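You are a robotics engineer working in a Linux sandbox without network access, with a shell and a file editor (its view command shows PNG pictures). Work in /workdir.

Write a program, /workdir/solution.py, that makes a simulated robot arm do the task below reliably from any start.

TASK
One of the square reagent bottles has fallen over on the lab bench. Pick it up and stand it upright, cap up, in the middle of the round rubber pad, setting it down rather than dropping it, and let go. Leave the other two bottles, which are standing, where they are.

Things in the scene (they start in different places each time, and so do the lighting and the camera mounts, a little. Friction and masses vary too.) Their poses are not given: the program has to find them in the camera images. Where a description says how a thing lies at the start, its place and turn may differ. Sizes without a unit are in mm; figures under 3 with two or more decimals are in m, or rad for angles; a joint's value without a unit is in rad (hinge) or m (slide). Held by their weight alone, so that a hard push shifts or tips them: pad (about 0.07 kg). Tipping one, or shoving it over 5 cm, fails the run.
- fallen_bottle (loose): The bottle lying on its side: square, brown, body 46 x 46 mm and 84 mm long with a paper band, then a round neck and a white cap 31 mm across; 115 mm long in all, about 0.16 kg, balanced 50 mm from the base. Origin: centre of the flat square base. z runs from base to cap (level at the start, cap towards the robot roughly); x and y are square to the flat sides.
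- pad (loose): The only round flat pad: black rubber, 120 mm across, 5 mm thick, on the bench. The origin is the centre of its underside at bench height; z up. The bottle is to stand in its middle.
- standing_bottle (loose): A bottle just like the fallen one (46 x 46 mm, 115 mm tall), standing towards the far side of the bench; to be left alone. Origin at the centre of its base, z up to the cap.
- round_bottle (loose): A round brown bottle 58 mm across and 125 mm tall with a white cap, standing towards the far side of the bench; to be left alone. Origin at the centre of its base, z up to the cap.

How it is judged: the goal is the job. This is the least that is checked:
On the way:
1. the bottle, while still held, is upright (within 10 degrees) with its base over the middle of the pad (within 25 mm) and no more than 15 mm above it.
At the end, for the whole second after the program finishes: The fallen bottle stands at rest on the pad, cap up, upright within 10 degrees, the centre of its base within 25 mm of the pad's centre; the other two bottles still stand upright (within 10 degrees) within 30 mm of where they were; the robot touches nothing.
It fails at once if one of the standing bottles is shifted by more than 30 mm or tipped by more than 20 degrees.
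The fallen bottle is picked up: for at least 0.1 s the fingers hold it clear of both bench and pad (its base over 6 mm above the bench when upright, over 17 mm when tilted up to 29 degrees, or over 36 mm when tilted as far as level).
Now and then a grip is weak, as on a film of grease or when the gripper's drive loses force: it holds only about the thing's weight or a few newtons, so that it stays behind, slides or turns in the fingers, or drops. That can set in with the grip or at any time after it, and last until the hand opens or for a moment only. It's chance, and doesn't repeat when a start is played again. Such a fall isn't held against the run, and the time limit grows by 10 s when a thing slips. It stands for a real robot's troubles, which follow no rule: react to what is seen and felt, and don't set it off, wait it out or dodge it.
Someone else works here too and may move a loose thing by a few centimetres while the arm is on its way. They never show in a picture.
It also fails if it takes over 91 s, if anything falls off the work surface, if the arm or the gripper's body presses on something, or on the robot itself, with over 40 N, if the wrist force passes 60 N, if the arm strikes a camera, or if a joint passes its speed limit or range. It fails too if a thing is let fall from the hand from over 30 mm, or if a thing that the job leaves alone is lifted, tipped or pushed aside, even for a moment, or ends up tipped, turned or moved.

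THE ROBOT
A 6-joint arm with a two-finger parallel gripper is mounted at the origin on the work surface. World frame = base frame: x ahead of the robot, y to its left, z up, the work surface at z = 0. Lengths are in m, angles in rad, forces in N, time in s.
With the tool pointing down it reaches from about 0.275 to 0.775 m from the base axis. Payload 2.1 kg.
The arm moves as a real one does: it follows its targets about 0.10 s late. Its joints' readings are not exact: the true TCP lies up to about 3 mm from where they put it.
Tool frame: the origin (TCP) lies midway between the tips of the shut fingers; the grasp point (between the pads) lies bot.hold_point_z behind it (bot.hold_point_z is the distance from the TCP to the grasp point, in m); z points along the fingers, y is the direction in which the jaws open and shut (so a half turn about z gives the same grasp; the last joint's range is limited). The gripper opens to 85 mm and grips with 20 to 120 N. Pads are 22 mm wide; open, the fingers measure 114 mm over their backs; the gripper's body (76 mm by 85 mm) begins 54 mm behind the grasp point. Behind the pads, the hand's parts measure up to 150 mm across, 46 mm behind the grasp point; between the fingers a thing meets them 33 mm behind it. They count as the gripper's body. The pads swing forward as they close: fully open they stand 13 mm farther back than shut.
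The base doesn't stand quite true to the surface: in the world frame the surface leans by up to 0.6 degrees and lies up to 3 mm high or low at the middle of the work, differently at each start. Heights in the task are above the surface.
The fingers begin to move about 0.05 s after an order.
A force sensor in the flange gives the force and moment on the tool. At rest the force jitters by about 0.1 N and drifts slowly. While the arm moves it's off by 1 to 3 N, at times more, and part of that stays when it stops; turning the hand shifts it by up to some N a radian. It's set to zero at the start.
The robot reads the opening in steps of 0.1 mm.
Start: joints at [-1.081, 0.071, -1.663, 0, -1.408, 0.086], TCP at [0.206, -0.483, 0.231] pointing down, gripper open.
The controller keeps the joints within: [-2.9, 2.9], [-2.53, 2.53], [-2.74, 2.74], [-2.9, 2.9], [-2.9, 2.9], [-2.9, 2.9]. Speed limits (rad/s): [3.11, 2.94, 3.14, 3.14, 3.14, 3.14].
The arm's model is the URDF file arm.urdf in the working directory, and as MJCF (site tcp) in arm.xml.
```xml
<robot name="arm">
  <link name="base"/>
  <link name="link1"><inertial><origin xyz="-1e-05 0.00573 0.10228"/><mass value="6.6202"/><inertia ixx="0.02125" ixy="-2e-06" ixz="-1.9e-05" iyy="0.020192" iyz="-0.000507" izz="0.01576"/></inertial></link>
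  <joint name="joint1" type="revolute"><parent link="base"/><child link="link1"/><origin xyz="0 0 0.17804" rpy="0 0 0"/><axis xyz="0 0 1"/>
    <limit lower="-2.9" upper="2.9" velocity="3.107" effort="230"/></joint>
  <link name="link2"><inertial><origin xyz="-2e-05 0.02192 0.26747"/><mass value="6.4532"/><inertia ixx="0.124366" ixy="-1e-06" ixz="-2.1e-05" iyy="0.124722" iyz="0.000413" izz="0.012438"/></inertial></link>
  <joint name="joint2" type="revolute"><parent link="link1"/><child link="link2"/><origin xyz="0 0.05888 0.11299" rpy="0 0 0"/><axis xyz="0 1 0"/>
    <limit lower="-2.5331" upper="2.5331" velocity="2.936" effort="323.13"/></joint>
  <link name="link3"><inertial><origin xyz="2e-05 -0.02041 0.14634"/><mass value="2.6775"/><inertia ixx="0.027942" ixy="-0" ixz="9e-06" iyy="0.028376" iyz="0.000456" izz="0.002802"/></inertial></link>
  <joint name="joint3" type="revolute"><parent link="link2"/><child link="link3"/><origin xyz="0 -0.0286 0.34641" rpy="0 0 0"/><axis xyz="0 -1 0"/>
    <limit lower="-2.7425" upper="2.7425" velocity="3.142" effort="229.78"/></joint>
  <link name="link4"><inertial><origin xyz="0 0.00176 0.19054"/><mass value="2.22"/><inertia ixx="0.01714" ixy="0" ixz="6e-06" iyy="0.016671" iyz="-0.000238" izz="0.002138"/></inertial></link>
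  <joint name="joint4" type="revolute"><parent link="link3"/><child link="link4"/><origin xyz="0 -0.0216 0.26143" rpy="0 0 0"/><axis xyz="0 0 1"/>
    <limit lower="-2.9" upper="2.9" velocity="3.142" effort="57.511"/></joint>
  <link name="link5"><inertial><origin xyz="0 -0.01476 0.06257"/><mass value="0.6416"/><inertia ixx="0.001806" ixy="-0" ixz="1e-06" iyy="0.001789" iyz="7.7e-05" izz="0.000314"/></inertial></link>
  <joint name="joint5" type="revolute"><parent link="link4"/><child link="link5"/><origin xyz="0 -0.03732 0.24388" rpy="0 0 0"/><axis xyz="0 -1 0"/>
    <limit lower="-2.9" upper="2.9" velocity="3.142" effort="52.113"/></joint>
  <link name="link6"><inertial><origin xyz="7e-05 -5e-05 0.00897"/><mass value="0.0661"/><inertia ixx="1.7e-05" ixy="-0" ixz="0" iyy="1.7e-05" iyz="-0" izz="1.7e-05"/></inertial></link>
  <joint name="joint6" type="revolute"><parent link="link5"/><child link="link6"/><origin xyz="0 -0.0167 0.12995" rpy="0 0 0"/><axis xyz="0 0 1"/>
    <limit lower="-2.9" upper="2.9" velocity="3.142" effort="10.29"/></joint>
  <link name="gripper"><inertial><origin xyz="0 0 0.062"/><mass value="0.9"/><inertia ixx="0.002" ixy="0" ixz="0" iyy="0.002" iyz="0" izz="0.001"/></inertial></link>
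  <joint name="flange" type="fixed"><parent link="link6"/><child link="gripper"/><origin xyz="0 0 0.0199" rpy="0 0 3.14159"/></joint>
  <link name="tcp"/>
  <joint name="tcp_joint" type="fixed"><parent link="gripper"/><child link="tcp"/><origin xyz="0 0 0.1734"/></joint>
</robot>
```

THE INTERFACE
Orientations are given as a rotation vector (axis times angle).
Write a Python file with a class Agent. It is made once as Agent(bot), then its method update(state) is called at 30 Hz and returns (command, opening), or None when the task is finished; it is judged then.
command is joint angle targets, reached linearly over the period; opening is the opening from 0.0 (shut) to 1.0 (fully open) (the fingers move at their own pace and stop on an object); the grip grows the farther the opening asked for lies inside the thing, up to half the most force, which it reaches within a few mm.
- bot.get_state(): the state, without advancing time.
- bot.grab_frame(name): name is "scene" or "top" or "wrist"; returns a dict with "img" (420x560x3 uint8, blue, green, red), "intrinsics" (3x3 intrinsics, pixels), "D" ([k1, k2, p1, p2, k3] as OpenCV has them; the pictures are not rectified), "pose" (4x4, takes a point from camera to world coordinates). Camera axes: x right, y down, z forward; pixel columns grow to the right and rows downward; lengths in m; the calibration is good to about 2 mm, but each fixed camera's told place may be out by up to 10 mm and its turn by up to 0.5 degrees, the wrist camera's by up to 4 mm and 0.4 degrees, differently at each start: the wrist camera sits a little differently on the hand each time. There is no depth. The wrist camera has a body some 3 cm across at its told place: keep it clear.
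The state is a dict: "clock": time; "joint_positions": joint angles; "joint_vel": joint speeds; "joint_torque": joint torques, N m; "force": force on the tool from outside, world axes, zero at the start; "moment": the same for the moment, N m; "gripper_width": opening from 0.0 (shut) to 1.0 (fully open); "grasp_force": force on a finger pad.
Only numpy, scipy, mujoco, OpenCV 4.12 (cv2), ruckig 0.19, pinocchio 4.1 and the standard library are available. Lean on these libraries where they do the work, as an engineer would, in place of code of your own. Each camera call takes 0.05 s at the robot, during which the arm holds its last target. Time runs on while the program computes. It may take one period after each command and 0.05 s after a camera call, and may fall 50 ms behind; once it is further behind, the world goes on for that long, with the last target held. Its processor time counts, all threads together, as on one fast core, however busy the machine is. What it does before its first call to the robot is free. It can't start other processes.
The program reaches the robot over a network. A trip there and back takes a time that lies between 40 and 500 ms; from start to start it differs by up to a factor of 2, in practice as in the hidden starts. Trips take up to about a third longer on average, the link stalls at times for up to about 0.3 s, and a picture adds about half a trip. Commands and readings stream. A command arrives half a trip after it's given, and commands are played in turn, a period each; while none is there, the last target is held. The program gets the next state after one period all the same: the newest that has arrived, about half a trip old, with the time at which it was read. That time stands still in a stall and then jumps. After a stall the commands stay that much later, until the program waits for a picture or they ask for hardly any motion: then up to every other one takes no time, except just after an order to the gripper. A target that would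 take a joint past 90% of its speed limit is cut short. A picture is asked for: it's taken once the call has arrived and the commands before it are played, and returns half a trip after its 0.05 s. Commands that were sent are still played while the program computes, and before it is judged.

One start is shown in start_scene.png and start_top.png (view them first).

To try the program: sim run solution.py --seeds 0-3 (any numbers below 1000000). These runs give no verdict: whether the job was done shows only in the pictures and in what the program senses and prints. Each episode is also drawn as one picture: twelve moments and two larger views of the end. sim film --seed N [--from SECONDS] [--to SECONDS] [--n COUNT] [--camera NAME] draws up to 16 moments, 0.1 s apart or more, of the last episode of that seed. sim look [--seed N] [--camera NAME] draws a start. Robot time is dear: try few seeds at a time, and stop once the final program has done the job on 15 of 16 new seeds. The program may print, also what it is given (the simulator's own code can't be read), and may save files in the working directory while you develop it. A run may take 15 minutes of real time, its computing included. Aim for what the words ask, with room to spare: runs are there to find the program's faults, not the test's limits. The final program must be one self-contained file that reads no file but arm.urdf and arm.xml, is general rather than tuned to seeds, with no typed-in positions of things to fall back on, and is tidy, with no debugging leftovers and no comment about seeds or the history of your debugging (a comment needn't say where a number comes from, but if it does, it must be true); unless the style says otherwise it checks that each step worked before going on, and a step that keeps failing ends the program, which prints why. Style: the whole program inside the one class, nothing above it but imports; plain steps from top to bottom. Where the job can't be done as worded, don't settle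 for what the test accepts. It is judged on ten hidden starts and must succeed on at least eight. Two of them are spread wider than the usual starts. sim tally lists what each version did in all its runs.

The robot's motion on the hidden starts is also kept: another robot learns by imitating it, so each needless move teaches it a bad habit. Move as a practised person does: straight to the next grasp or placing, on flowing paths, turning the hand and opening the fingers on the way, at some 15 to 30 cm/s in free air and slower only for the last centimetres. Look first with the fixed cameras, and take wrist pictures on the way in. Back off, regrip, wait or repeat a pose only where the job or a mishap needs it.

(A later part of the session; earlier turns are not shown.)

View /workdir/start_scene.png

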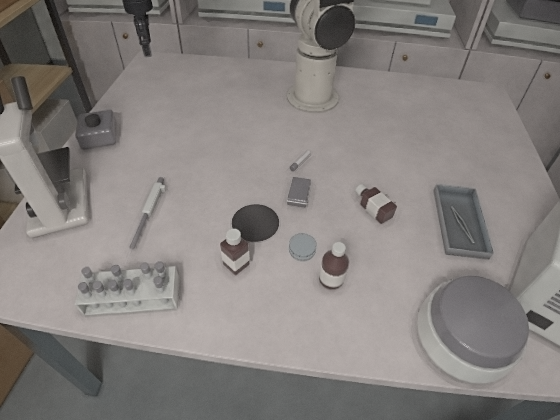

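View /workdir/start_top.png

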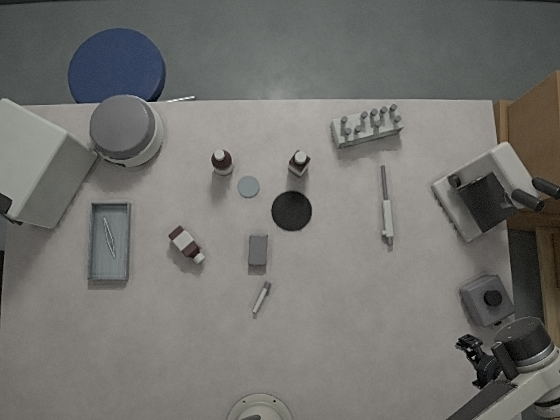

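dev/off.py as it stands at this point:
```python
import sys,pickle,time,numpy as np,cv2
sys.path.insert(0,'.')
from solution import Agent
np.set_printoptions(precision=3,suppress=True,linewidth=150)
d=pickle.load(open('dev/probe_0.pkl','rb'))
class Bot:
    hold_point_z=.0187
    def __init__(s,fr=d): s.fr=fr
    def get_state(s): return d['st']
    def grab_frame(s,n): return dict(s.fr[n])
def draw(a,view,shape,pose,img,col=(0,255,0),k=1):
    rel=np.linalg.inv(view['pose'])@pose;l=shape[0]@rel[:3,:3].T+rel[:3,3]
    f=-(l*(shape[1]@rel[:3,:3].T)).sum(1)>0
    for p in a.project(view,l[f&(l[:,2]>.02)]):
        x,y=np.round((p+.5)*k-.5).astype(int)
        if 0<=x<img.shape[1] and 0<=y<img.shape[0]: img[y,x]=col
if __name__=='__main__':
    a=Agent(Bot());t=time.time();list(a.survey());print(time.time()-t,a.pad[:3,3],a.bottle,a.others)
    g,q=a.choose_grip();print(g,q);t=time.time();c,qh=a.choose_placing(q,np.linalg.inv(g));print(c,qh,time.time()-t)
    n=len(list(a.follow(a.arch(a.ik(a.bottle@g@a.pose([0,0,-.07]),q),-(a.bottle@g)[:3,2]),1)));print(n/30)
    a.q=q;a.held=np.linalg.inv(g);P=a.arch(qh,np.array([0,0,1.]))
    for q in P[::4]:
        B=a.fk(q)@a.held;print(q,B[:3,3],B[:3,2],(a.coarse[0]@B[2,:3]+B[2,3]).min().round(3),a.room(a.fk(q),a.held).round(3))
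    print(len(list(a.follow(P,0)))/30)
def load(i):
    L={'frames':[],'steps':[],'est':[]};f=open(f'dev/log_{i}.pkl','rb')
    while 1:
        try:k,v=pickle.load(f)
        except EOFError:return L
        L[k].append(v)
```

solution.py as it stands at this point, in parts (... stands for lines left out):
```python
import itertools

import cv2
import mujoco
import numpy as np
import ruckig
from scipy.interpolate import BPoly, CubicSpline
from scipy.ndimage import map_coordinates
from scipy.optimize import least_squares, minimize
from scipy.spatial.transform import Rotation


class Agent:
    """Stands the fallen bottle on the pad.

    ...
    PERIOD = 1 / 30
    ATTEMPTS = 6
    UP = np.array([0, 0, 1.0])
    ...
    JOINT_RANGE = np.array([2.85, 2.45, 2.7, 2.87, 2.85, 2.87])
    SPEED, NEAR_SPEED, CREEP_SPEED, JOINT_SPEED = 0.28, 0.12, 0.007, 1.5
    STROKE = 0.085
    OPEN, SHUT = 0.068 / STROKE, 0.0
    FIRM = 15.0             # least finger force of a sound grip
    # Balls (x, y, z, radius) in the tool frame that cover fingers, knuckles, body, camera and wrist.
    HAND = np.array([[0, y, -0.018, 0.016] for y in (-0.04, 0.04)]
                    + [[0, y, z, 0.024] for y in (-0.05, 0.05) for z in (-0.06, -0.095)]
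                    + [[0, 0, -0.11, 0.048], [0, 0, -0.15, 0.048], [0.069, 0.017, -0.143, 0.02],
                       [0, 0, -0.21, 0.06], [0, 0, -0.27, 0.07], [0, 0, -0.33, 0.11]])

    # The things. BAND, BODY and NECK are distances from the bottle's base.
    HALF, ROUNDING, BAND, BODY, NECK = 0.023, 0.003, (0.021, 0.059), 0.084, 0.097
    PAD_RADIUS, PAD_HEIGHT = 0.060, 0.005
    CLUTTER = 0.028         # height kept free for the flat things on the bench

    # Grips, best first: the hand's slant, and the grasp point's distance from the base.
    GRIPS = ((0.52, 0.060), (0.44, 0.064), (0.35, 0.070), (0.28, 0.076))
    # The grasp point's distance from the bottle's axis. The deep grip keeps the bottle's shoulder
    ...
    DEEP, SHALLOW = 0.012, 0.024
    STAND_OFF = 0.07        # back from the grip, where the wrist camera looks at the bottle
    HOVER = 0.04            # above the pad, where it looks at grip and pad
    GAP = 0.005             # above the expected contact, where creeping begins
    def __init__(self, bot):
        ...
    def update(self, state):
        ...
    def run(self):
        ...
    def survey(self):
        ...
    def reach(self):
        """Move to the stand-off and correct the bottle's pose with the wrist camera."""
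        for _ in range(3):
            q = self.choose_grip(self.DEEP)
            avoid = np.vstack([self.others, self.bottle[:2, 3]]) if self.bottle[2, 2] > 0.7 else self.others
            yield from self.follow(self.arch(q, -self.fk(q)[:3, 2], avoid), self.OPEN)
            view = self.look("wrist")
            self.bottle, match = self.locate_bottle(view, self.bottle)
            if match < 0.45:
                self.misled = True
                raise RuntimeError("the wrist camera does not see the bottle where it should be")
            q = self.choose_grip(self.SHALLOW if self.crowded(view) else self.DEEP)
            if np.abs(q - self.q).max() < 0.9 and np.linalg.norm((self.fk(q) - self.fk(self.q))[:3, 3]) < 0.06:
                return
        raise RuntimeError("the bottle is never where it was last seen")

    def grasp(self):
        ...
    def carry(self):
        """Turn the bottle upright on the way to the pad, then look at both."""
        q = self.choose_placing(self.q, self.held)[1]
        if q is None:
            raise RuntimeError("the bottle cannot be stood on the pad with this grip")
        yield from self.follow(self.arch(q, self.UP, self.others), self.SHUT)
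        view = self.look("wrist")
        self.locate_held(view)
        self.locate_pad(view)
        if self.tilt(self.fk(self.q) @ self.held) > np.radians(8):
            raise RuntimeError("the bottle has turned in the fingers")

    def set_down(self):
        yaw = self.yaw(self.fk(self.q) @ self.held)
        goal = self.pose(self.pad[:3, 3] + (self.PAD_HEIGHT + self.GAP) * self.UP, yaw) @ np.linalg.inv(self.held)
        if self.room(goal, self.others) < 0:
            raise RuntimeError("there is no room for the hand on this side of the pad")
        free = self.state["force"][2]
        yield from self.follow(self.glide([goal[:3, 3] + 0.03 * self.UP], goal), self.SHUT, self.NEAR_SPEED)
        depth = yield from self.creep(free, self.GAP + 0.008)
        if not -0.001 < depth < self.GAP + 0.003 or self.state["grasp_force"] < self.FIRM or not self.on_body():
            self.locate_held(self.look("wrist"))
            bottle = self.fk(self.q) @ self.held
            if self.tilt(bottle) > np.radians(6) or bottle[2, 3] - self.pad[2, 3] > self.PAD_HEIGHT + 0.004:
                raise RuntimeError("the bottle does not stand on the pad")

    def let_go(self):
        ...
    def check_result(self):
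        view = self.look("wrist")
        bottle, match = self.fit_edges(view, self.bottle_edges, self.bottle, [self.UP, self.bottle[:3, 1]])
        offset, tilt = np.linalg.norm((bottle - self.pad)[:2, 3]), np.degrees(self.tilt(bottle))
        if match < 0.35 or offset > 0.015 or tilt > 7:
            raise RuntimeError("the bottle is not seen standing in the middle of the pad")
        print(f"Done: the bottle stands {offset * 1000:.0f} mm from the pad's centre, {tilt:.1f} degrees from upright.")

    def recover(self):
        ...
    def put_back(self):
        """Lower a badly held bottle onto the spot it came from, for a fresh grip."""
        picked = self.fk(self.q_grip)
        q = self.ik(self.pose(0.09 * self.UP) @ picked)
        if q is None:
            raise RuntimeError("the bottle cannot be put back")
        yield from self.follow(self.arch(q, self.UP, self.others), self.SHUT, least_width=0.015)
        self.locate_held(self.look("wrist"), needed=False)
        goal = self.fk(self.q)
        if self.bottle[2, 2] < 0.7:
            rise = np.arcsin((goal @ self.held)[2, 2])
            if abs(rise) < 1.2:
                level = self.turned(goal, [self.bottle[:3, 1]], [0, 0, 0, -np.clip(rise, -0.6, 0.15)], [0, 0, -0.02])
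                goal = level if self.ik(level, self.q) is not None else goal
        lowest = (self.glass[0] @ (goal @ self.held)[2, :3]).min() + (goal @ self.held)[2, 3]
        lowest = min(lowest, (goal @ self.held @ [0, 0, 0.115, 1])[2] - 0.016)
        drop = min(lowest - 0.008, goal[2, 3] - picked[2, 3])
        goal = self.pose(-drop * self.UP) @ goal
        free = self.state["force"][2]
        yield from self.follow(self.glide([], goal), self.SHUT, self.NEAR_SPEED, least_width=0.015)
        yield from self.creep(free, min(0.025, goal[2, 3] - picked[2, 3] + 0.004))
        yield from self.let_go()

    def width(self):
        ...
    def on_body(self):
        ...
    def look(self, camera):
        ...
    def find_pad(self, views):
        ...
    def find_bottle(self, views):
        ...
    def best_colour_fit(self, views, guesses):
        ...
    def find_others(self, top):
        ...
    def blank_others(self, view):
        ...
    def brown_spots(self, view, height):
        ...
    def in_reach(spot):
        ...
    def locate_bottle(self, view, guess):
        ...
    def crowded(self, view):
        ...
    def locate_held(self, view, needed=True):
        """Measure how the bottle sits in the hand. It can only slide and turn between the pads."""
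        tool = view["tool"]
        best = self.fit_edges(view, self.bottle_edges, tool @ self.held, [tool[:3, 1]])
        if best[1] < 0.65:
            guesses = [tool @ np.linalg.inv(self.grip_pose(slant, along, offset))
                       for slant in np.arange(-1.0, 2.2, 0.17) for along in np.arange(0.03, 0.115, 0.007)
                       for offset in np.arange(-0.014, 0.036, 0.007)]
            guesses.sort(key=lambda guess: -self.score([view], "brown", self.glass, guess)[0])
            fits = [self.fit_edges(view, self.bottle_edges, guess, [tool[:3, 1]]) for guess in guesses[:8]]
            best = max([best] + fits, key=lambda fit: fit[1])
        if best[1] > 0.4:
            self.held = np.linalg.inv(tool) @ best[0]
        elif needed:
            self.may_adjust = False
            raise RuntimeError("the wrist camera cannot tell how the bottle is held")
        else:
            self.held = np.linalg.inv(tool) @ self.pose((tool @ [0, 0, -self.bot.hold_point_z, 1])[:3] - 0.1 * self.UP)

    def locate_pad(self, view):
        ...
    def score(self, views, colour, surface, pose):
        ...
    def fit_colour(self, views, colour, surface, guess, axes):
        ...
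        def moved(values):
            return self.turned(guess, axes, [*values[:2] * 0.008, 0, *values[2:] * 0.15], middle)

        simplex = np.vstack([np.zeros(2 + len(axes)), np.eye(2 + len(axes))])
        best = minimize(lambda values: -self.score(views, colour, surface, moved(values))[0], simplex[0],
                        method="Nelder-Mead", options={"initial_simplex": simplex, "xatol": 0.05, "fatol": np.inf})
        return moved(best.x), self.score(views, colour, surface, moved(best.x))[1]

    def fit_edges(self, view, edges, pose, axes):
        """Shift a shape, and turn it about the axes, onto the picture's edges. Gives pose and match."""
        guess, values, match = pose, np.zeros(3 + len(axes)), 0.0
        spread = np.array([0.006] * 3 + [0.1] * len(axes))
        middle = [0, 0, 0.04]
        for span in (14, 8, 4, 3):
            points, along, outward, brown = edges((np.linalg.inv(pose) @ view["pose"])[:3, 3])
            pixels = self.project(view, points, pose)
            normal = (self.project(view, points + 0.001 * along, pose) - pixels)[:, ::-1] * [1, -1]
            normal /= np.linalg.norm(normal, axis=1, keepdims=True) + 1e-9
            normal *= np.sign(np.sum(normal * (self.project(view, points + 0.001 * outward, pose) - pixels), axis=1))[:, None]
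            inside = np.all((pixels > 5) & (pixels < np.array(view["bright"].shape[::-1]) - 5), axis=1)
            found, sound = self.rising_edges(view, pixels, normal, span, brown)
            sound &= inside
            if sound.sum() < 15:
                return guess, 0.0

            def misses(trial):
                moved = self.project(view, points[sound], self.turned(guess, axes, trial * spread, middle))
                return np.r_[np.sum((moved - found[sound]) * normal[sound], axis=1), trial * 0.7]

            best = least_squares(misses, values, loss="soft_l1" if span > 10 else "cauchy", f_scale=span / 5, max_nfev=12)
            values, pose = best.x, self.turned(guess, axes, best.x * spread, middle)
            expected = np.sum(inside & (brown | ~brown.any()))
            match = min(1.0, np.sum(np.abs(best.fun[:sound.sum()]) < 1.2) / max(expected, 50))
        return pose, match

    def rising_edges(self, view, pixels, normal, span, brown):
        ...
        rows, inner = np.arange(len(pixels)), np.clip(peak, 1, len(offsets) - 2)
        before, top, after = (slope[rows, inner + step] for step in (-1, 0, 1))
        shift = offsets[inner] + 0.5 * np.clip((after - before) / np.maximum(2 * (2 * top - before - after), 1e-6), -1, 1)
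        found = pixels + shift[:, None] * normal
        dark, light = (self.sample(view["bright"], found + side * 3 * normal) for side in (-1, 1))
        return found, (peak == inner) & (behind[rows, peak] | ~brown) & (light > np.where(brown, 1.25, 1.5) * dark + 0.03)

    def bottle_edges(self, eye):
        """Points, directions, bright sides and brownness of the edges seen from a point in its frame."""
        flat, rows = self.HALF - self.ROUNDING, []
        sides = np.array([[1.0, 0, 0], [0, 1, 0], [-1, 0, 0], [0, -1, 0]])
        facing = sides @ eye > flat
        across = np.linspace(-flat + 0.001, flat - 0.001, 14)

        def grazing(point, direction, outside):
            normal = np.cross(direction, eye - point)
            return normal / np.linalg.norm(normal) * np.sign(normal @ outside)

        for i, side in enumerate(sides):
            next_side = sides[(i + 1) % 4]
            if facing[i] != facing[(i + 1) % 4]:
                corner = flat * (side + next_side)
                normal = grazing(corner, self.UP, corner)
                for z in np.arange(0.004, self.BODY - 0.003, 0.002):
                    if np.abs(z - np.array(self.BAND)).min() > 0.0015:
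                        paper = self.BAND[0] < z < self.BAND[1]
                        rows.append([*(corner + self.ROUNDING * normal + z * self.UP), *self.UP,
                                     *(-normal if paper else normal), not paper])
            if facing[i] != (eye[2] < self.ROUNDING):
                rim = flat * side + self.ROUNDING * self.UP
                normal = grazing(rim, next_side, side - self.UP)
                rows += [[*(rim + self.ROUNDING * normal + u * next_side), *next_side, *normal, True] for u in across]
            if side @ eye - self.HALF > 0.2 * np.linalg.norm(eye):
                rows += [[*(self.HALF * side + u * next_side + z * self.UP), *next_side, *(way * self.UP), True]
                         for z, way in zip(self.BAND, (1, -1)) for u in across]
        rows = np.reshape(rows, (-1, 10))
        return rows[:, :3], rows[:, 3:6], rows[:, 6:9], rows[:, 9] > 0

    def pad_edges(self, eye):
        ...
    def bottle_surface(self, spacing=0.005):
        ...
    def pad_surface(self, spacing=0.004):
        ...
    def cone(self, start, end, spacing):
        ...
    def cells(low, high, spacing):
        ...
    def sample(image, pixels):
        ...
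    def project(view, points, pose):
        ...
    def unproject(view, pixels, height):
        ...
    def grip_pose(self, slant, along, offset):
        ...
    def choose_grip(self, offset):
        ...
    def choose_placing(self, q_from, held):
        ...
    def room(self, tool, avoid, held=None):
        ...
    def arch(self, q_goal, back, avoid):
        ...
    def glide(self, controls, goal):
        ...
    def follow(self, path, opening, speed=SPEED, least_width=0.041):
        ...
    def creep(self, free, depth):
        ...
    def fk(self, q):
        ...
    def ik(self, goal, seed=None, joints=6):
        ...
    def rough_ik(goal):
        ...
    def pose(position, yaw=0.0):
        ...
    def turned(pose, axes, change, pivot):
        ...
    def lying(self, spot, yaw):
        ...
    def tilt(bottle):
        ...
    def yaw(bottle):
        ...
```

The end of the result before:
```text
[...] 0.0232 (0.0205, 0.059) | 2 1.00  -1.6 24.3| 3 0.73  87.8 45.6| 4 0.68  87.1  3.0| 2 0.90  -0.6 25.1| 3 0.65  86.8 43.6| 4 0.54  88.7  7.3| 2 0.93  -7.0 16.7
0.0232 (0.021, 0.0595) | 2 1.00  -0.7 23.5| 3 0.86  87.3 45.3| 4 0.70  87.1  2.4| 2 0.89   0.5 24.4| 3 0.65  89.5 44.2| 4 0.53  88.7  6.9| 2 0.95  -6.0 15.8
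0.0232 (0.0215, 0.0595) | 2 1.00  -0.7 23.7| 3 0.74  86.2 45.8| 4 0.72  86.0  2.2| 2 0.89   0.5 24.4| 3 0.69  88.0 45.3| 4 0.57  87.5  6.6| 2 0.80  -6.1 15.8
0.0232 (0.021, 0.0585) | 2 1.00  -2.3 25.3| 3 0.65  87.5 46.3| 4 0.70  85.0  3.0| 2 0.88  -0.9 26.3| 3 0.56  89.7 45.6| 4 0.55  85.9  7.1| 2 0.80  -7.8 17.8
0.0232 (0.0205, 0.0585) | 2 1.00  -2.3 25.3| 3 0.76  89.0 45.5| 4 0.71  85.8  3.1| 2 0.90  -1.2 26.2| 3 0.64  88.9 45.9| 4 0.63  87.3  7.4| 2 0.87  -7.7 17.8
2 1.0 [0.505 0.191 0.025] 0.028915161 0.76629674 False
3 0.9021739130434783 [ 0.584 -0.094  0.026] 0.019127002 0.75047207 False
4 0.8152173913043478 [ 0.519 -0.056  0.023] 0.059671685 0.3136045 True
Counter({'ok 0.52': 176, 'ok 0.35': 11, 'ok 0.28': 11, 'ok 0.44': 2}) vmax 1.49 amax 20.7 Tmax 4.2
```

```bash
cd /workdir; sed -i 's/(0.021, 0.059), 0.084/(0.0206, 0.0592), 0.084/; s/98) > 0.03$/98) > 0.035/; s/level = self.turned(goal, \[self.bottle\[:3, 1\]\], \[0, 0, 0, -np.clip/level = self.turned(goal, [goal[:3, 1]], [0, 0, 0, np.clip/' solution.py; cat solution.py dev/tail.py > dev/logged.py; sim run dev/logged.py --seeds 8-11; python3 dev/show.py 5 6 7 8
```

View /workdir/dev/m.png

```text
seed 8: ran (59.81 s, 3.93 s of it while the program computed)
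  peaks (forces smoothed over 0.04 s; joint_speed as a share of its limit): {'wrist_N': 29.06, 'joint_speed': 0.45}; upsets: ['fallen_bottle was moved 16 mm at 3.6 s']
  printed:
    dev/log_7.pkl
    At 13.5 s: the bottle is not seen standing in the middle of the pad.
    At 21.8 s: the bottle does not stand on the pad.
    At 38.7 s: the bottle does not stand on the pad.
    Done: the bottle stands 4 mm from the pad's centre, 5.4 degrees from upright.
seed 9: ran (14.75 s, 0.25 s of it while the program computed)
  peaks (forces smoothed over 0.04 s; joint_speed as a share of its limit): {'wrist_N': 20.5, 'joint_speed': 0.44}; upsets: ['fallen_bottle was moved 22 mm at 4.0 s']
  printed:
    dev/log_8.pkl
    Done: the bottle stands 3 mm from the pad's centre, 0.9 degrees from upright.
seed 10: ran (14.37 s, 0.26 s of it while the program computed)
  peaks (forces smoothed over 0.04 s; joint_speed as a share of its limit): {'wrist_N': 13.98, 'joint_speed': 0.4}
  printed:
    dev/log_6.pkl
    Done: the bottle stands 3 mm from the pad's centre, 4.8 degrees from upright.
seed 11: ran (15.06 s, 0.34 s of it while the program computed)
  peaks (forces smoothed over 0.04 s; joint_speed as a share of its limit): {'wrist_N': 16.49, 'joint_speed': 0.43}
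  printed:
    dev/log_5.pkl
    Done: the bottle stands 3 mm from the pad's centre, 3.1 degrees from upright.
seed 8 drawn, picture: /workdir/pics/film_10_8.png
seed 9 drawn, picture: /workdir/pics/film_10_9.png
seed 10 drawn, picture: /workdir/pics/film_10_10.png
seed 11 drawn, picture: /workdir/pics/film_10_11.png
4 run
5 2 4.5 bot n 1 match 0.89 d [ 2.1  0.8 -6.8] pos [541.9 -29.3  16.2] elev 0.0 grip [ 80.1  -3.1 104.3]
5 3 9.1 bot n 1 match 0.71 d [-1.4 -0.8 -1.6] pos [651.1 176.3  44.3] elev 87.2 grip [14.  -1.3 61. ]
5 3 9.1 pad n 2 match 0.86 d [ 1.6 -0.7 -2. ] pos [667.1 180.1  -2. ] elev 90.0 grip 
5 4 13.6 bot n 1 match 0.66 d [ 3.3  0.7 -2.1] pos [670.4 180.8   0.8] elev 86.9 grip [ 84.8  -4.9 105.2]
   creep 1.3s start 60.3 contact 55.5 min grip 61.27728581428528 cpu max 0.21
6 2 3.8 bot n 1 match 1.00 d [ 1.7  0.6 -4.5] pos [ 652.9 -276.7   18.5] elev 0.0 grip [ 77.8  -0.3 100.5]
6 3 9.0 bot n 1 match 0.90 d [ 1.5 -3.4  0.8] pos [614.7 147.2  46.5] elev 87.9 grip [20.2 -3.3 59.9]
6 3 9.0 pad n 2 match 0.92 d [-2.6 -1.7  2.8] pos [625.  145.2   2.8] elev 90.0 grip 
6 4 12.9 bot n 1 match 0.72 d [ 3.1  0.2 -5.8] pos [628.2 145.4   4.4] elev 85.2 grip [ 91.1  -8.8 110.4]
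   creep 0.8s start 62.6 contact 60.4 min grip 61.216185092926025 cpu max 0.13
7 2 4.5 bot n 1 match 0.82 d [ 0.6  1.  -1.3] pos [519.5 -55.9  21.7] elev 0.0 grip [ 74.6 -19.3 107. ]
7 3 9.5 bot n 1 match 0.74 d [-2.7 -2.4 -0.5] pos [681.6 139.2  45.4] elev 88.8 grip [21.6 -3.5 60.9]
7 3 9.5 pad n 2 match 0.99 d [ 1.2 -0.8 -0.7] pos [680.6 145.9  -0.7] elev 90.0 grip 
7 4 14.2 bot n 1 match 0.73 d [ 4.4 -1.8 -6.5] pos [685.  144.1  -1.3] elev 81.7 grip [101.7 -11.5 104.2]
7 7 16.9 bot n 1 match 0.65 d [-11.5   5.9   4.8] pos [684.3 145.8   4.8] elev 90.0 grip [69.3  7.4 89.2]
7 8 20.4 bot n 1 match 0.70 d [-2.  -1.1  4.2] pos [678.3 144.4  47.7] elev 86.5 grip [ 7.4 -2.  56.4]
7 8 20.4 pad n 2 match 1.00 d [-0.2  0.   0. ] pos [680.1 146.   -0.7] elev 90.0 grip 
7 9 22.4 bot n 9 match 0.50 d [-5.4 -0.2 -1.2] pos [682.6 144.3   8.7] elev 88.1 grip [ 7.7 -2.9 58.2]
7 10 23.4 bot n 9 match 0.55 d [-1.5 -2.8 -2.2] pos [672.2 149.9   2.7] elev 70.9 grip [18.7 -3.2 61.1]
7 11 25.5 bot n 1 match 0.80 d [ 7.7 -4.6  1.4] pos [680.8 144.   91.6] elev 86.9 grip [13.5 -3.2 61.9]
7 14 33.7 bot n 1 match 0.64 d [-11.9   5.9   5. ] pos [685.2 144.    5. ] elev 90.0 grip [75.  13.6 91. ]
7 15 37.0 bot n 9 match 0.64 d [-9.9  4.2  3. ] pos [678.1 145.2  48.8] elev 88.6 grip [ 9.5 -1.3 55. ]
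7 15 37.0 pad n 2 match 1.00 d [ 1.  -0.6  0. ] pos [680.  146.1  -0.7] elev 90.0 grip 
7 16 39.3 bot n 9 match 0.62 d [-22.4   9.1   1.9] pos [674.9 147.5   2.4] elev 77.4 grip [17.2 -3.4 61. ]
7 17 40.4 bot n 9 match 0.59 d [-15.3   6.4   1.9] pos [676.  148.4   2.4] elev 77.7 grip [17.3 -2.1 61. ]
7 18 42.4 bot n 1 match 0.71 d [ 4.1 -2.7  4.2] pos [681.8 142.8  94.6] elev 87.4 grip [12.7 -2.3 58.5]
7 21 49.9 bot n 1 match 0.65 d [-11.9   7.    4.9] pos [685.1 142.4   4.9] elev 90.0 grip [72.9  7.2 90.4]
7 22 53.3 bot n 9 match 0.62 d [-6.8  2.4  7.7] pos [678.3 145.1  49.5] elev 87.0 grip [ 8.5 -1.4 54.6]
7 22 53.3 pad n 2 match 1.00 d [ 1.2 -0.9 -0. ] pos [680.1 146.1  -0.7] elev 90.0 grip 
7 23 55.7 bot n 9 match 0.53 d [-11.7   3.8  -4.1] pos [676.  147.9   5.8] elev 85.3 grip [ 7.6 -2.5 60.2]
7 24 58.3 bot n 1 match 0.73 d [ 8.6 -4.9 -6.1] pos [682.6 143.3   0.1] elev 84.6 grip [ 81.3  -7.4 112.5]
   creep 5.0s start 60.4 contact 58.5 min grip 60.47615647315979 cpu max 0.39
8 2 4.8 bot n 1 match 1.00 d [ 0.2  0.7 -1.9] pos [563.6 203.3  21.1] elev 0.0 grip [75.3 -2.9 70.1]
8 3 9.0 bot n 1 match 0.90 d [-1.3  0.2 -1. ] pos [504.  -39.2  44.7] elev 89.2 grip [24.3 -1.3 60.7]
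8 3 9.0 pad n 2 match 0.91 d [ 0.  -4.3 -1.5] pos [501.3 -42.7  -1.5] elev 90.0 grip 
8 4 13.3 bot n 1 match 0.52 d [ 2.5 -1.4 -1.4] pos [503.8 -44.1   2.3] elev 89.1 grip [ 88.8  -3.  109.6]
   creep 1.2s start 59.9 contact 55.3 min grip 61.24008536338806 cpu max 0.15
```

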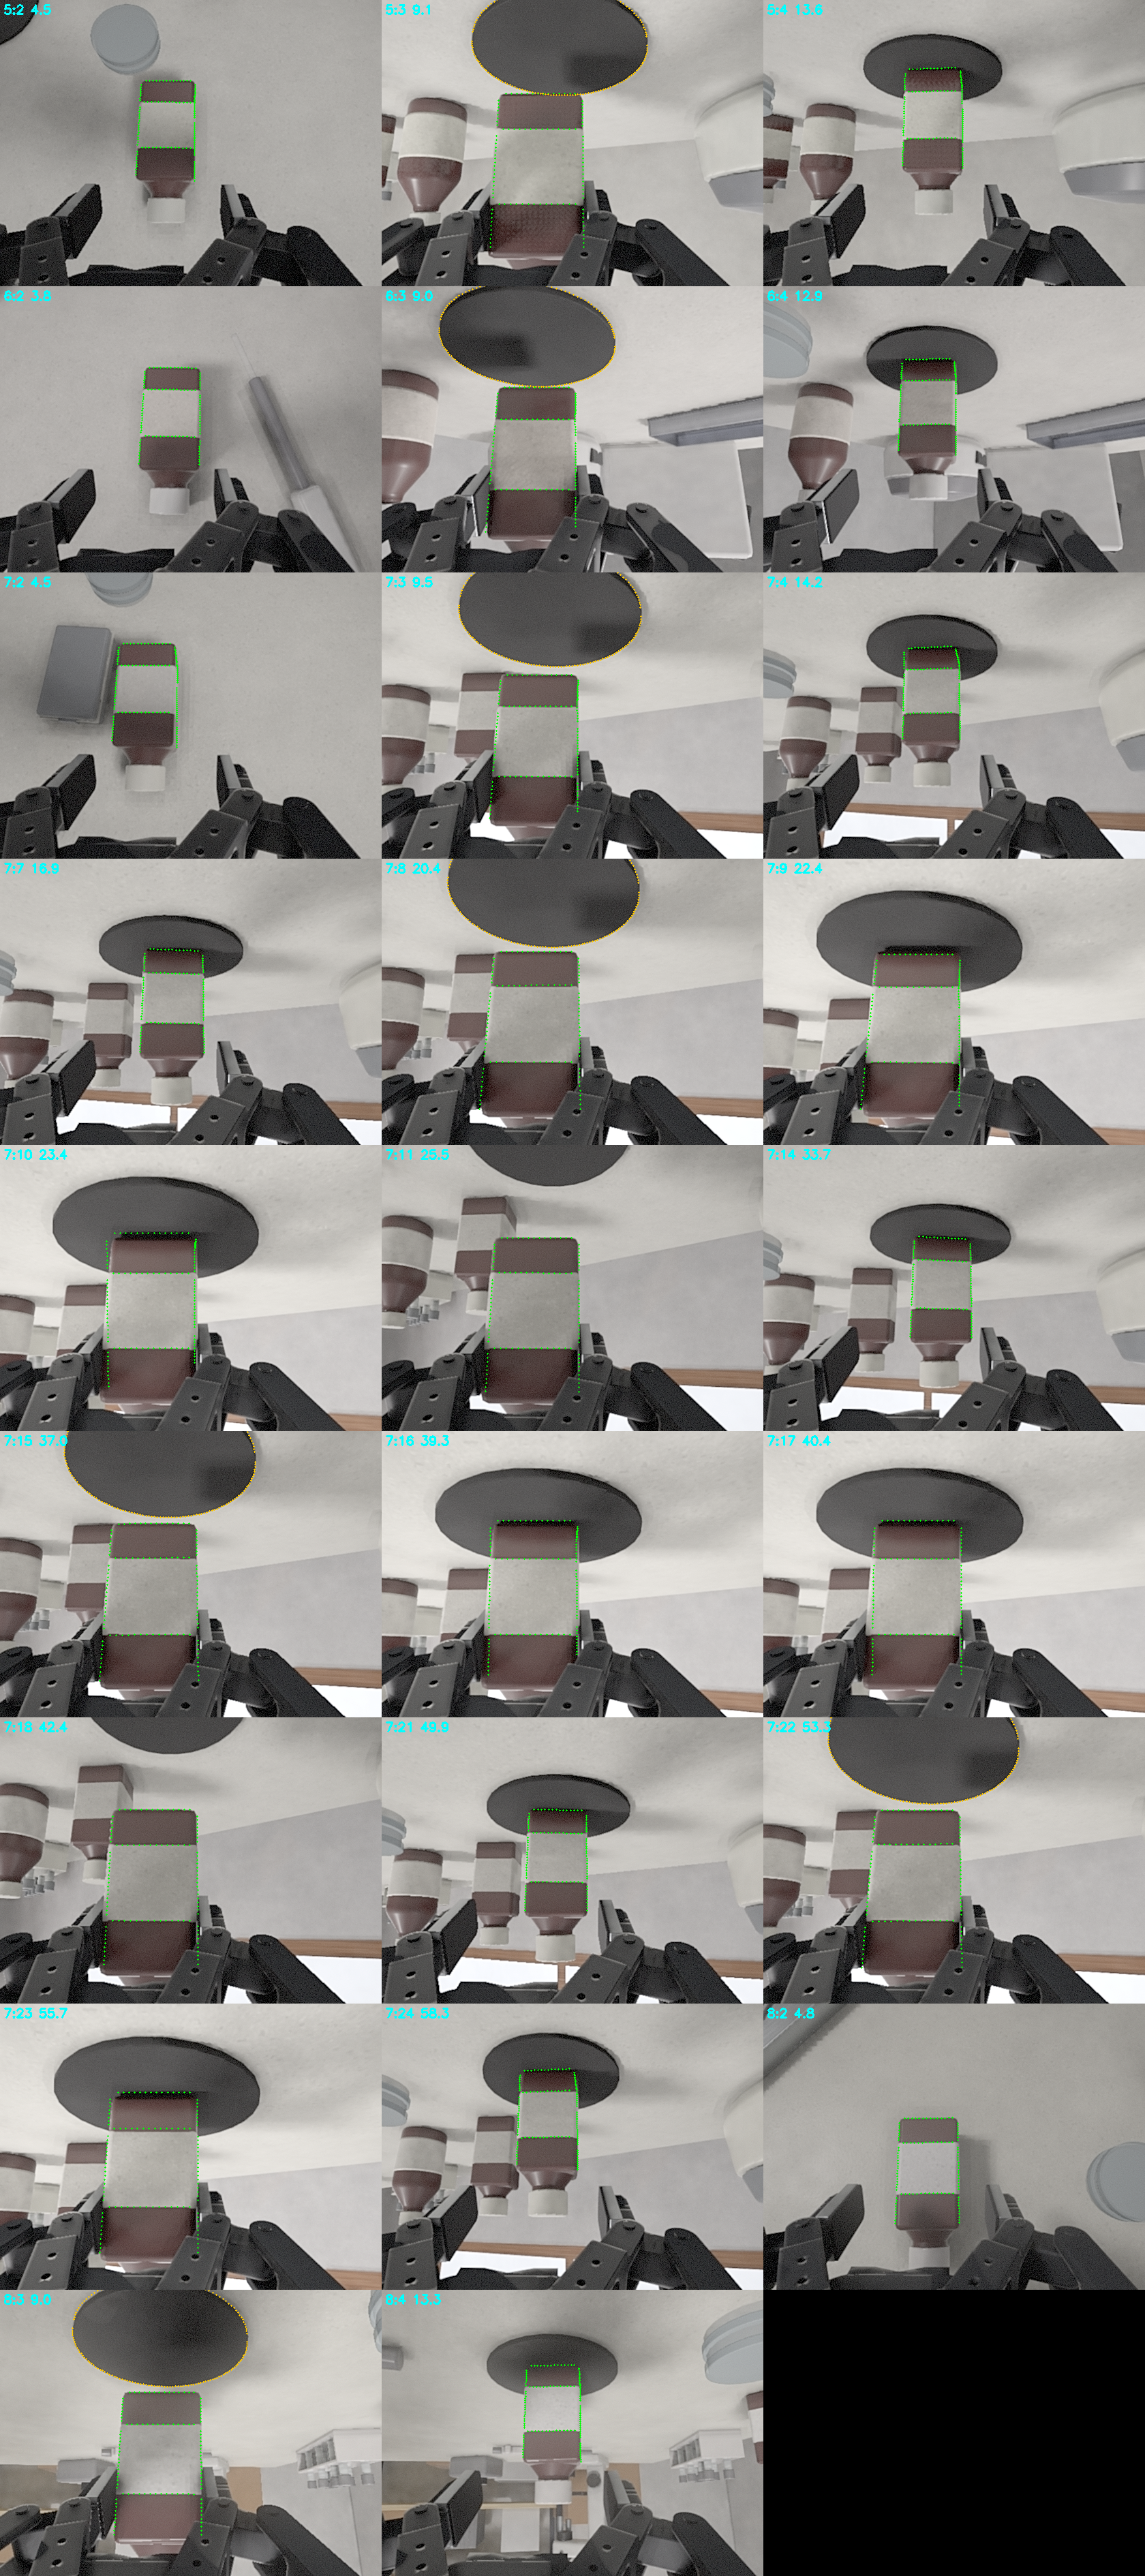

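```bash
cd /workdir; python3 - <<'E'
s=open('solution.py').read()
def rep(a,b):
    global s
    assert s.count(a)==1,a
    s=s.replace(a,b)
old=s[s.index("    def fit_edges("):s.index("    def bottle_edges(")]
new='''    def fit_edges(self, view, edges, guess, axes):
        """Shift a shape, and turn it about the axes, onto the picture's edges. Gives pose and match."""
        spread = np.array([0.004] * 3 + [0.06] * len(axes))
        values, pose = np.zeros(len(spread)), guess

        def moved(trial):
            return self.turned(guess, axes, trial * spread, [0, 0, 0.055])

        for span in (14, 10, 6, 4, 3):
            points, along, outward, brown = edges((np.linalg.inv(pose) @ view["pose"])[:3, 3])
            pixels = self.project(view, points, pose)
            normal = (self.project(view, points + 0.001 * along, pose) - pixels)[:, ::-1] * [1, -1]
            normal *= np.sum(normal * (self.project(view, points + 0.001 * outward, pose) - pixels), axis=1)[:, None]
            normal /= np.linalg.norm(normal, axis=1, keepdims=True) + 1e-12
            offsets, sound = self.rising_edges(view, pixels, normal, span, brown)
            if sound.sum() < 15:
                return guess, 0.0
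            jacobian = np.array([np.sum((self.project(view, points, moved(values + 0.01 * unit)) - pixels) * normal, axis=1)
                                 for unit in np.eye(len(values))]).T / 0.01
            # Lengthwise edges are rounded and shiny, so they count for less.
            trust = sound * np.where(np.abs(along[:, 2]) > 0.5, 0.3, 1)
            step, weights = np.zeros(len(values)), trust
            for _ in range(6):
                step = np.linalg.solve(jacobian.T * weights @ jacobian + 2 * np.eye(len(values)),
                                       jacobian.T @ (weights * offsets) - 2 * values)
                misses = offsets - jacobian @ step
                weights = trust / (1 + (4 * misses / span) ** 2)
            values = values + step
            pose = moved(values)
        expected = self.in_picture(view, pixels) & (brown | ~brown.any())
        return pose, min(1.0, np.sum(sound & (np.abs(misses) < 1.5)) / max(expected.sum(), 50))

    def rising_edges(self, view, pixels, normal, span, brown):
        """How far along each normal the steepest dark-to-bright step lies, and whether it is a sound one."""
        offsets = np.arange(-span, span + 0.1, 0.5)
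        ahead = normal[:, None]
        lines = pixels[:, None] + offsets[:, None] * ahead
        slope = self.sample(view["bright"], lines + ahead) - self.sample(view["bright"], lines - ahead)
        allowed = (self.sample(view["brown"], lines - 4 * ahead) > -0.3) | ~brown[:, None]
        peak = np.argmax(np.where(allowed, slope, -1), axis=1)
        rows, inner = np.arange(len(pixels)), np.clip(peak, 1, len(offsets) - 2)
        before, top, after = (slope[rows, inner + step] for step in (-1, 0, 1))
        shift = offsets[inner] + 0.25 * np.clip((after - before) / np.maximum(2 * top - before - after, 1e-6), -2, 2)
        dark, light = (self.sample(view["bright"], pixels + (shift + side)[:, None] * normal) for side in (-3, 3))
        distinct = light > np.maximum(np.where(brown, 1.25, 1.5) * dark, dark + 0.13)
        return shift, (peak == inner) & allowed[rows, peak] & distinct & self.in_picture(view, pixels)

    @staticmethod
    def in_picture(view, pixels):
        return np.all((pixels > 8) & (pixels < np.array(view["bright"].shape[::-1]) - 8), axis=1)

'''
s=s.replace(old,new)
rep("from scipy.optimize import least_squares, minimize","from scipy.optimize import minimize")
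rep('''self.bottle, [self.UP, self.bottle[:3, 1]])
        offset, tilt = np.linalg.norm((bottle - self.pad)[:2, 3]), np.degrees(self.tilt(bottle))
        if match < 0.35 or offset > 0.015 or tilt > 7:''','''upright, [self.UP])
        offset = np.linalg.norm((bottle - self.pad)[:2, 3])
        if match < 0.35 or offset > 0.018:''')
rep('''        view = self.look("wrist")
        bottle, match = self.fit_edges''','''        """Left to itself the bottle either stands or lies, so it is enough that an upright one matches."""
        upright = self.pose(self.bottle[:3, 3], self.yaw(self.bottle))
        bottle, match = self.fit_edges''')
rep("self.fit_edges(view, self.bottle_edges, upright","self.fit_edges(self.look(\"wrist\"), self.bottle_edges, upright")
rep(", {tilt:.1f} degrees from upright.\")",".\")")
rep("the bottle stands {offset","the bottle stands upright {offset")
rep('''        if best[1] < 0.65:
            guesses = [tool''','''        if best[1] < 0.55:
            guesses = [tool''')
rep("best = max([best] + fits, key=lambda fit: fit[1])","best = max([best] + [fit for fit in fits if fit[1] > best[1] + 0.15], key=lambda fit: fit[1])")
rep("self.tilt(bottle) > np.radians(6)","self.tilt(bottle) > np.radians(8)")
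open('solution.py','w').write(s)
E
cat > dev/cal.py <<'E'
import sys;sys.path.insert(0,'dev')
from off import *
def view(a,L,k):
    n,f,st=L['frames'][k];a.bot.fr={n:f};a.bot.get_state=lambda:st;return a.look(n)
a=Agent(Bot());rng=np.random.default_rng(0);ims=[]
el=lambda P:np.degrees(np.arcsin(P[2,2]))
for i in sys.argv[1:]:
    L=load(i);seen=set()
    for e in L['est']:
        k=e[0]
        if (k,e[1]) in seen: continue
        seen.add((k,e[1]));v=view(a,L,k);w=L['frames'][k][2]['gripper_width']*85
        if e[1]=='pad_edges':
            P,m=a.fit_edges(v,a.pad_edges,e[2],[]);r=[]
            for t in range(4):
                a.pad=a.pose([*(.045*np.array([np.cos(t*1.57),np.sin(t*1.57)])+e[2][:2,3]),0]);a.locate_pad(v);r.append(np.linalg.norm(a.pad[:3,3]-P[:3,3])*1e3)
            print(i,k,'pad %.2f'%m,P[:3,3]*1e3,np.array(r).round(1));continue
        g=e[2]
        if w<55:
            P,m=a.fit_edges(v,a.bottle_edges,g,[v['tool'][:3,1]]);r=[]
            for ang in (-.6,-.3,-.12,.12,.3,.6):
                a.held=np.linalg.inv(v['tool'])@a.turned(P,[v['tool'][:3,1]],[0,0,rng.uniform(-.01,.01),ang],[.01,0,.06])
                try:a.locate_held(v);r.append(np.degrees(np.arccos(min(1,(v['tool']@a.held)[:3,2]@P[:3,2]))))
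                except RuntimeError:r.append(np.nan)
            print(i,k,'held %.2f elev %.1f'%(m,el(P)),((np.linalg.inv(P)@v['tool']@[0,0,-.0187,1])[:3]*1e3).round(1),np.array(r).round(1))
            im=np.clip(255*(v['img']/255.)**.7,0,255).astype(np.uint8);pts=a.bottle_edges((np.linalg.inv(P)@v['pose'])[:3,3])[0]
            for p in np.round(a.project(v,pts,P)).astype(int): cv2.circle(im,tuple(map(int,p)),1,(0,255,0),-1)
            cv2.putText(im,f"{i}:{k}",(105,100),0,.6,(255,255,0),2);ims.append(im[80:,100:350])
        else:
            if g[2,2]>.7: g=a.pose(g[:3,3],a.yaw(g))
            P,m=a.fit_edges(v,a.bottle_edges,g,[a.UP]);print(i,k,'lying' if g[2,2]<.7 else 'stand','%.2f'%m,(P[:3,3]*1e3).round(1),end=' ')
            if g[2,2]<.7:
                a.bottle=P;strips = np.array([[0, side * y, z] for side in (-1, 1) for y in np.arange(0.034, 0.052, 0.001) for z in np.arange(0.03, 0.086, 0.002)]);px=a.project(v,strips,a.bottle)
                print('crowd %.3f %.2f'%(np.percentile(a.sample(np.hypot(*np.gradient(v['bright'])),px),98),np.percentile(a.sample(v['bright'],px),5)),end='')
            print()
while len(ims)%7: ims.append(ims[0]*0)
cv2.imwrite('dev/m.png',np.vstack([np.hstack(ims[r:r+7]) for r in range(0,len(ims),7)]))
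E
python3 dev/cal.py 2 3 5 6 7 8
```

View /workdir/dev/m.png

```text
2 2 lying 1.00 [504.8 191.6  24.9] crowd 0.029 0.76
2 3 held 0.66 elev 88.8 [12.9 -3.8 62.6] [0.4 8.7 0.4 0.4 0.4 0.4]
2 3 pad 0.87 [561.384 -70.074   0.164] [0. 0. 0. 0.]
2 4 stand 0.63 [564.2 -71.6   5.3] 
3 2 lying 0.91 [584.6 -94.2  25.3] crowd 0.020 0.75
3 3 held 0.63 elev 88.2 [13.  -0.8 62.3] [ 1.6 10.8  3.8  1.6 12.4  1.6]
3 3 pad 0.95 [671.578 253.67    2.96 ] [0. 0. 0. 0.]
3 4 stand 0.52 [675.5 254.6   8.3] 
5 2 lying 0.89 [541.8 -29.3  16.5] crowd 0.021 0.68
5 3 held 0.67 elev 87.7 [13.7 -1.2 60.9] [1.8 7.3 1.3 1.8 1.8 1.8]
5 3 pad 0.87 [667.023 180.102  -1.937] [0. 0. 0. 0.]
5 4 stand 0.58 [669.6 181.7   3. ] 
6 2 lying 1.00 [ 652.8 -276.7   18.7] crowd 0.066 0.66
6 3 held 0.85 elev 89.9 [22.6 -3.4 60.1] [2.9 3.  2.9 2.9 4.6 2.9]
6 3 pad 0.93 [625.023 145.256   2.796] [0. 0. 0. 0.]
6 4 stand 0.51 [625.3 142.4   8.9] 
7 2 lying 0.84 [519.5 -55.9  21.7] crowd 0.059 0.31
7 3 held 0.80 elev 88.8 [24.4 -3.3 61. ] [2.1 3.8 2.1 2.1 5.  2.1]
7 3 pad 1.00 [680.594 145.942  -0.668] [0. 0. 0. 0.]
7 4 stand 0.65 [681.4 147.9   5.4] 
7 7 stand 0.63 [686.4 145.1   4.3] 
7 8 held 0.74 elev 87.2 [14.4 -2.2 57.9] [0.  6.2 0.1 1.3 3.7 0. ]
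7 8 pad 1.00 [680.086 146.087  -0.642] [0. 0. 0. 0.]
7 9 held 0.46 elev 88.6 [ 8.5 -2.9 58.4] [ 3.8  8.8  3.8  3.8 19.7 23.8]
7 10 held 0.37 elev 87.4 [ 4.5 -1.9 59.3] [ 7.8 10.9  6.4  7.8 17.   7.8]
7 11 held 0.85 elev 83.6 [16.8 -3.5 62.2] [0.  5.8 3.9 1.1 0.  0. ]
7 14 stand 0.62 [687.  143.3   4.5] 
7 15 held 0.72 elev 87.7 [13.4 -1.2 55.9] [0.8 4.1 1.  1.2 6.  0.8]
7 15 pad 1.00 [679.986 146.136  -0.645] [0. 0. 0. 0.]
7 16 held 0.50 elev 82.5 [13.2 -2.5 60.8] [3.9 3.9 3.9 5.1 7.1 3.9]
7 17 held 0.51 elev 77.4 [17.4 -4.1 61. ] [20.6 15.6  1.1  1.2  1.2  1.2]
7 18 held 0.71 elev 84.9 [15.1 -2.5 58.9] [2.5 2.5 2.5 0.2 2.5 2.5]
7 21 stand 0.64 [686.8 141.5   4.4] 
7 22 held 0.76 elev 87.5 [14.5 -1.3 55.9] [0.9 5.1 1.4 1.9 4.3 0.9]
7 22 pad 1.00 [680.046 146.114  -0.659] [0. 0. 0. 0.]
7 23 held 0.42 elev 86.7 [ 7.2 -2.8 59.8] [11.6 12.1  7.7 11.6 15.3 11.6]
7 24 stand 0.55 [677.8 148.    6.3] 
8 2 lying 1.00 [563.6 203.2  21.2] crowd 0.044 0.42
8 3 held 0.91 elev 88.3 [25.4 -1.3 60.7] [2.2 2.2 2.2 2.2 2.2 2.2]
8 3 pad 0.93 [501.274 -42.7    -1.484] [0. 0. 0. 0.]
8 4 stand 0.52 [503.8 -43.5   3. ]
```

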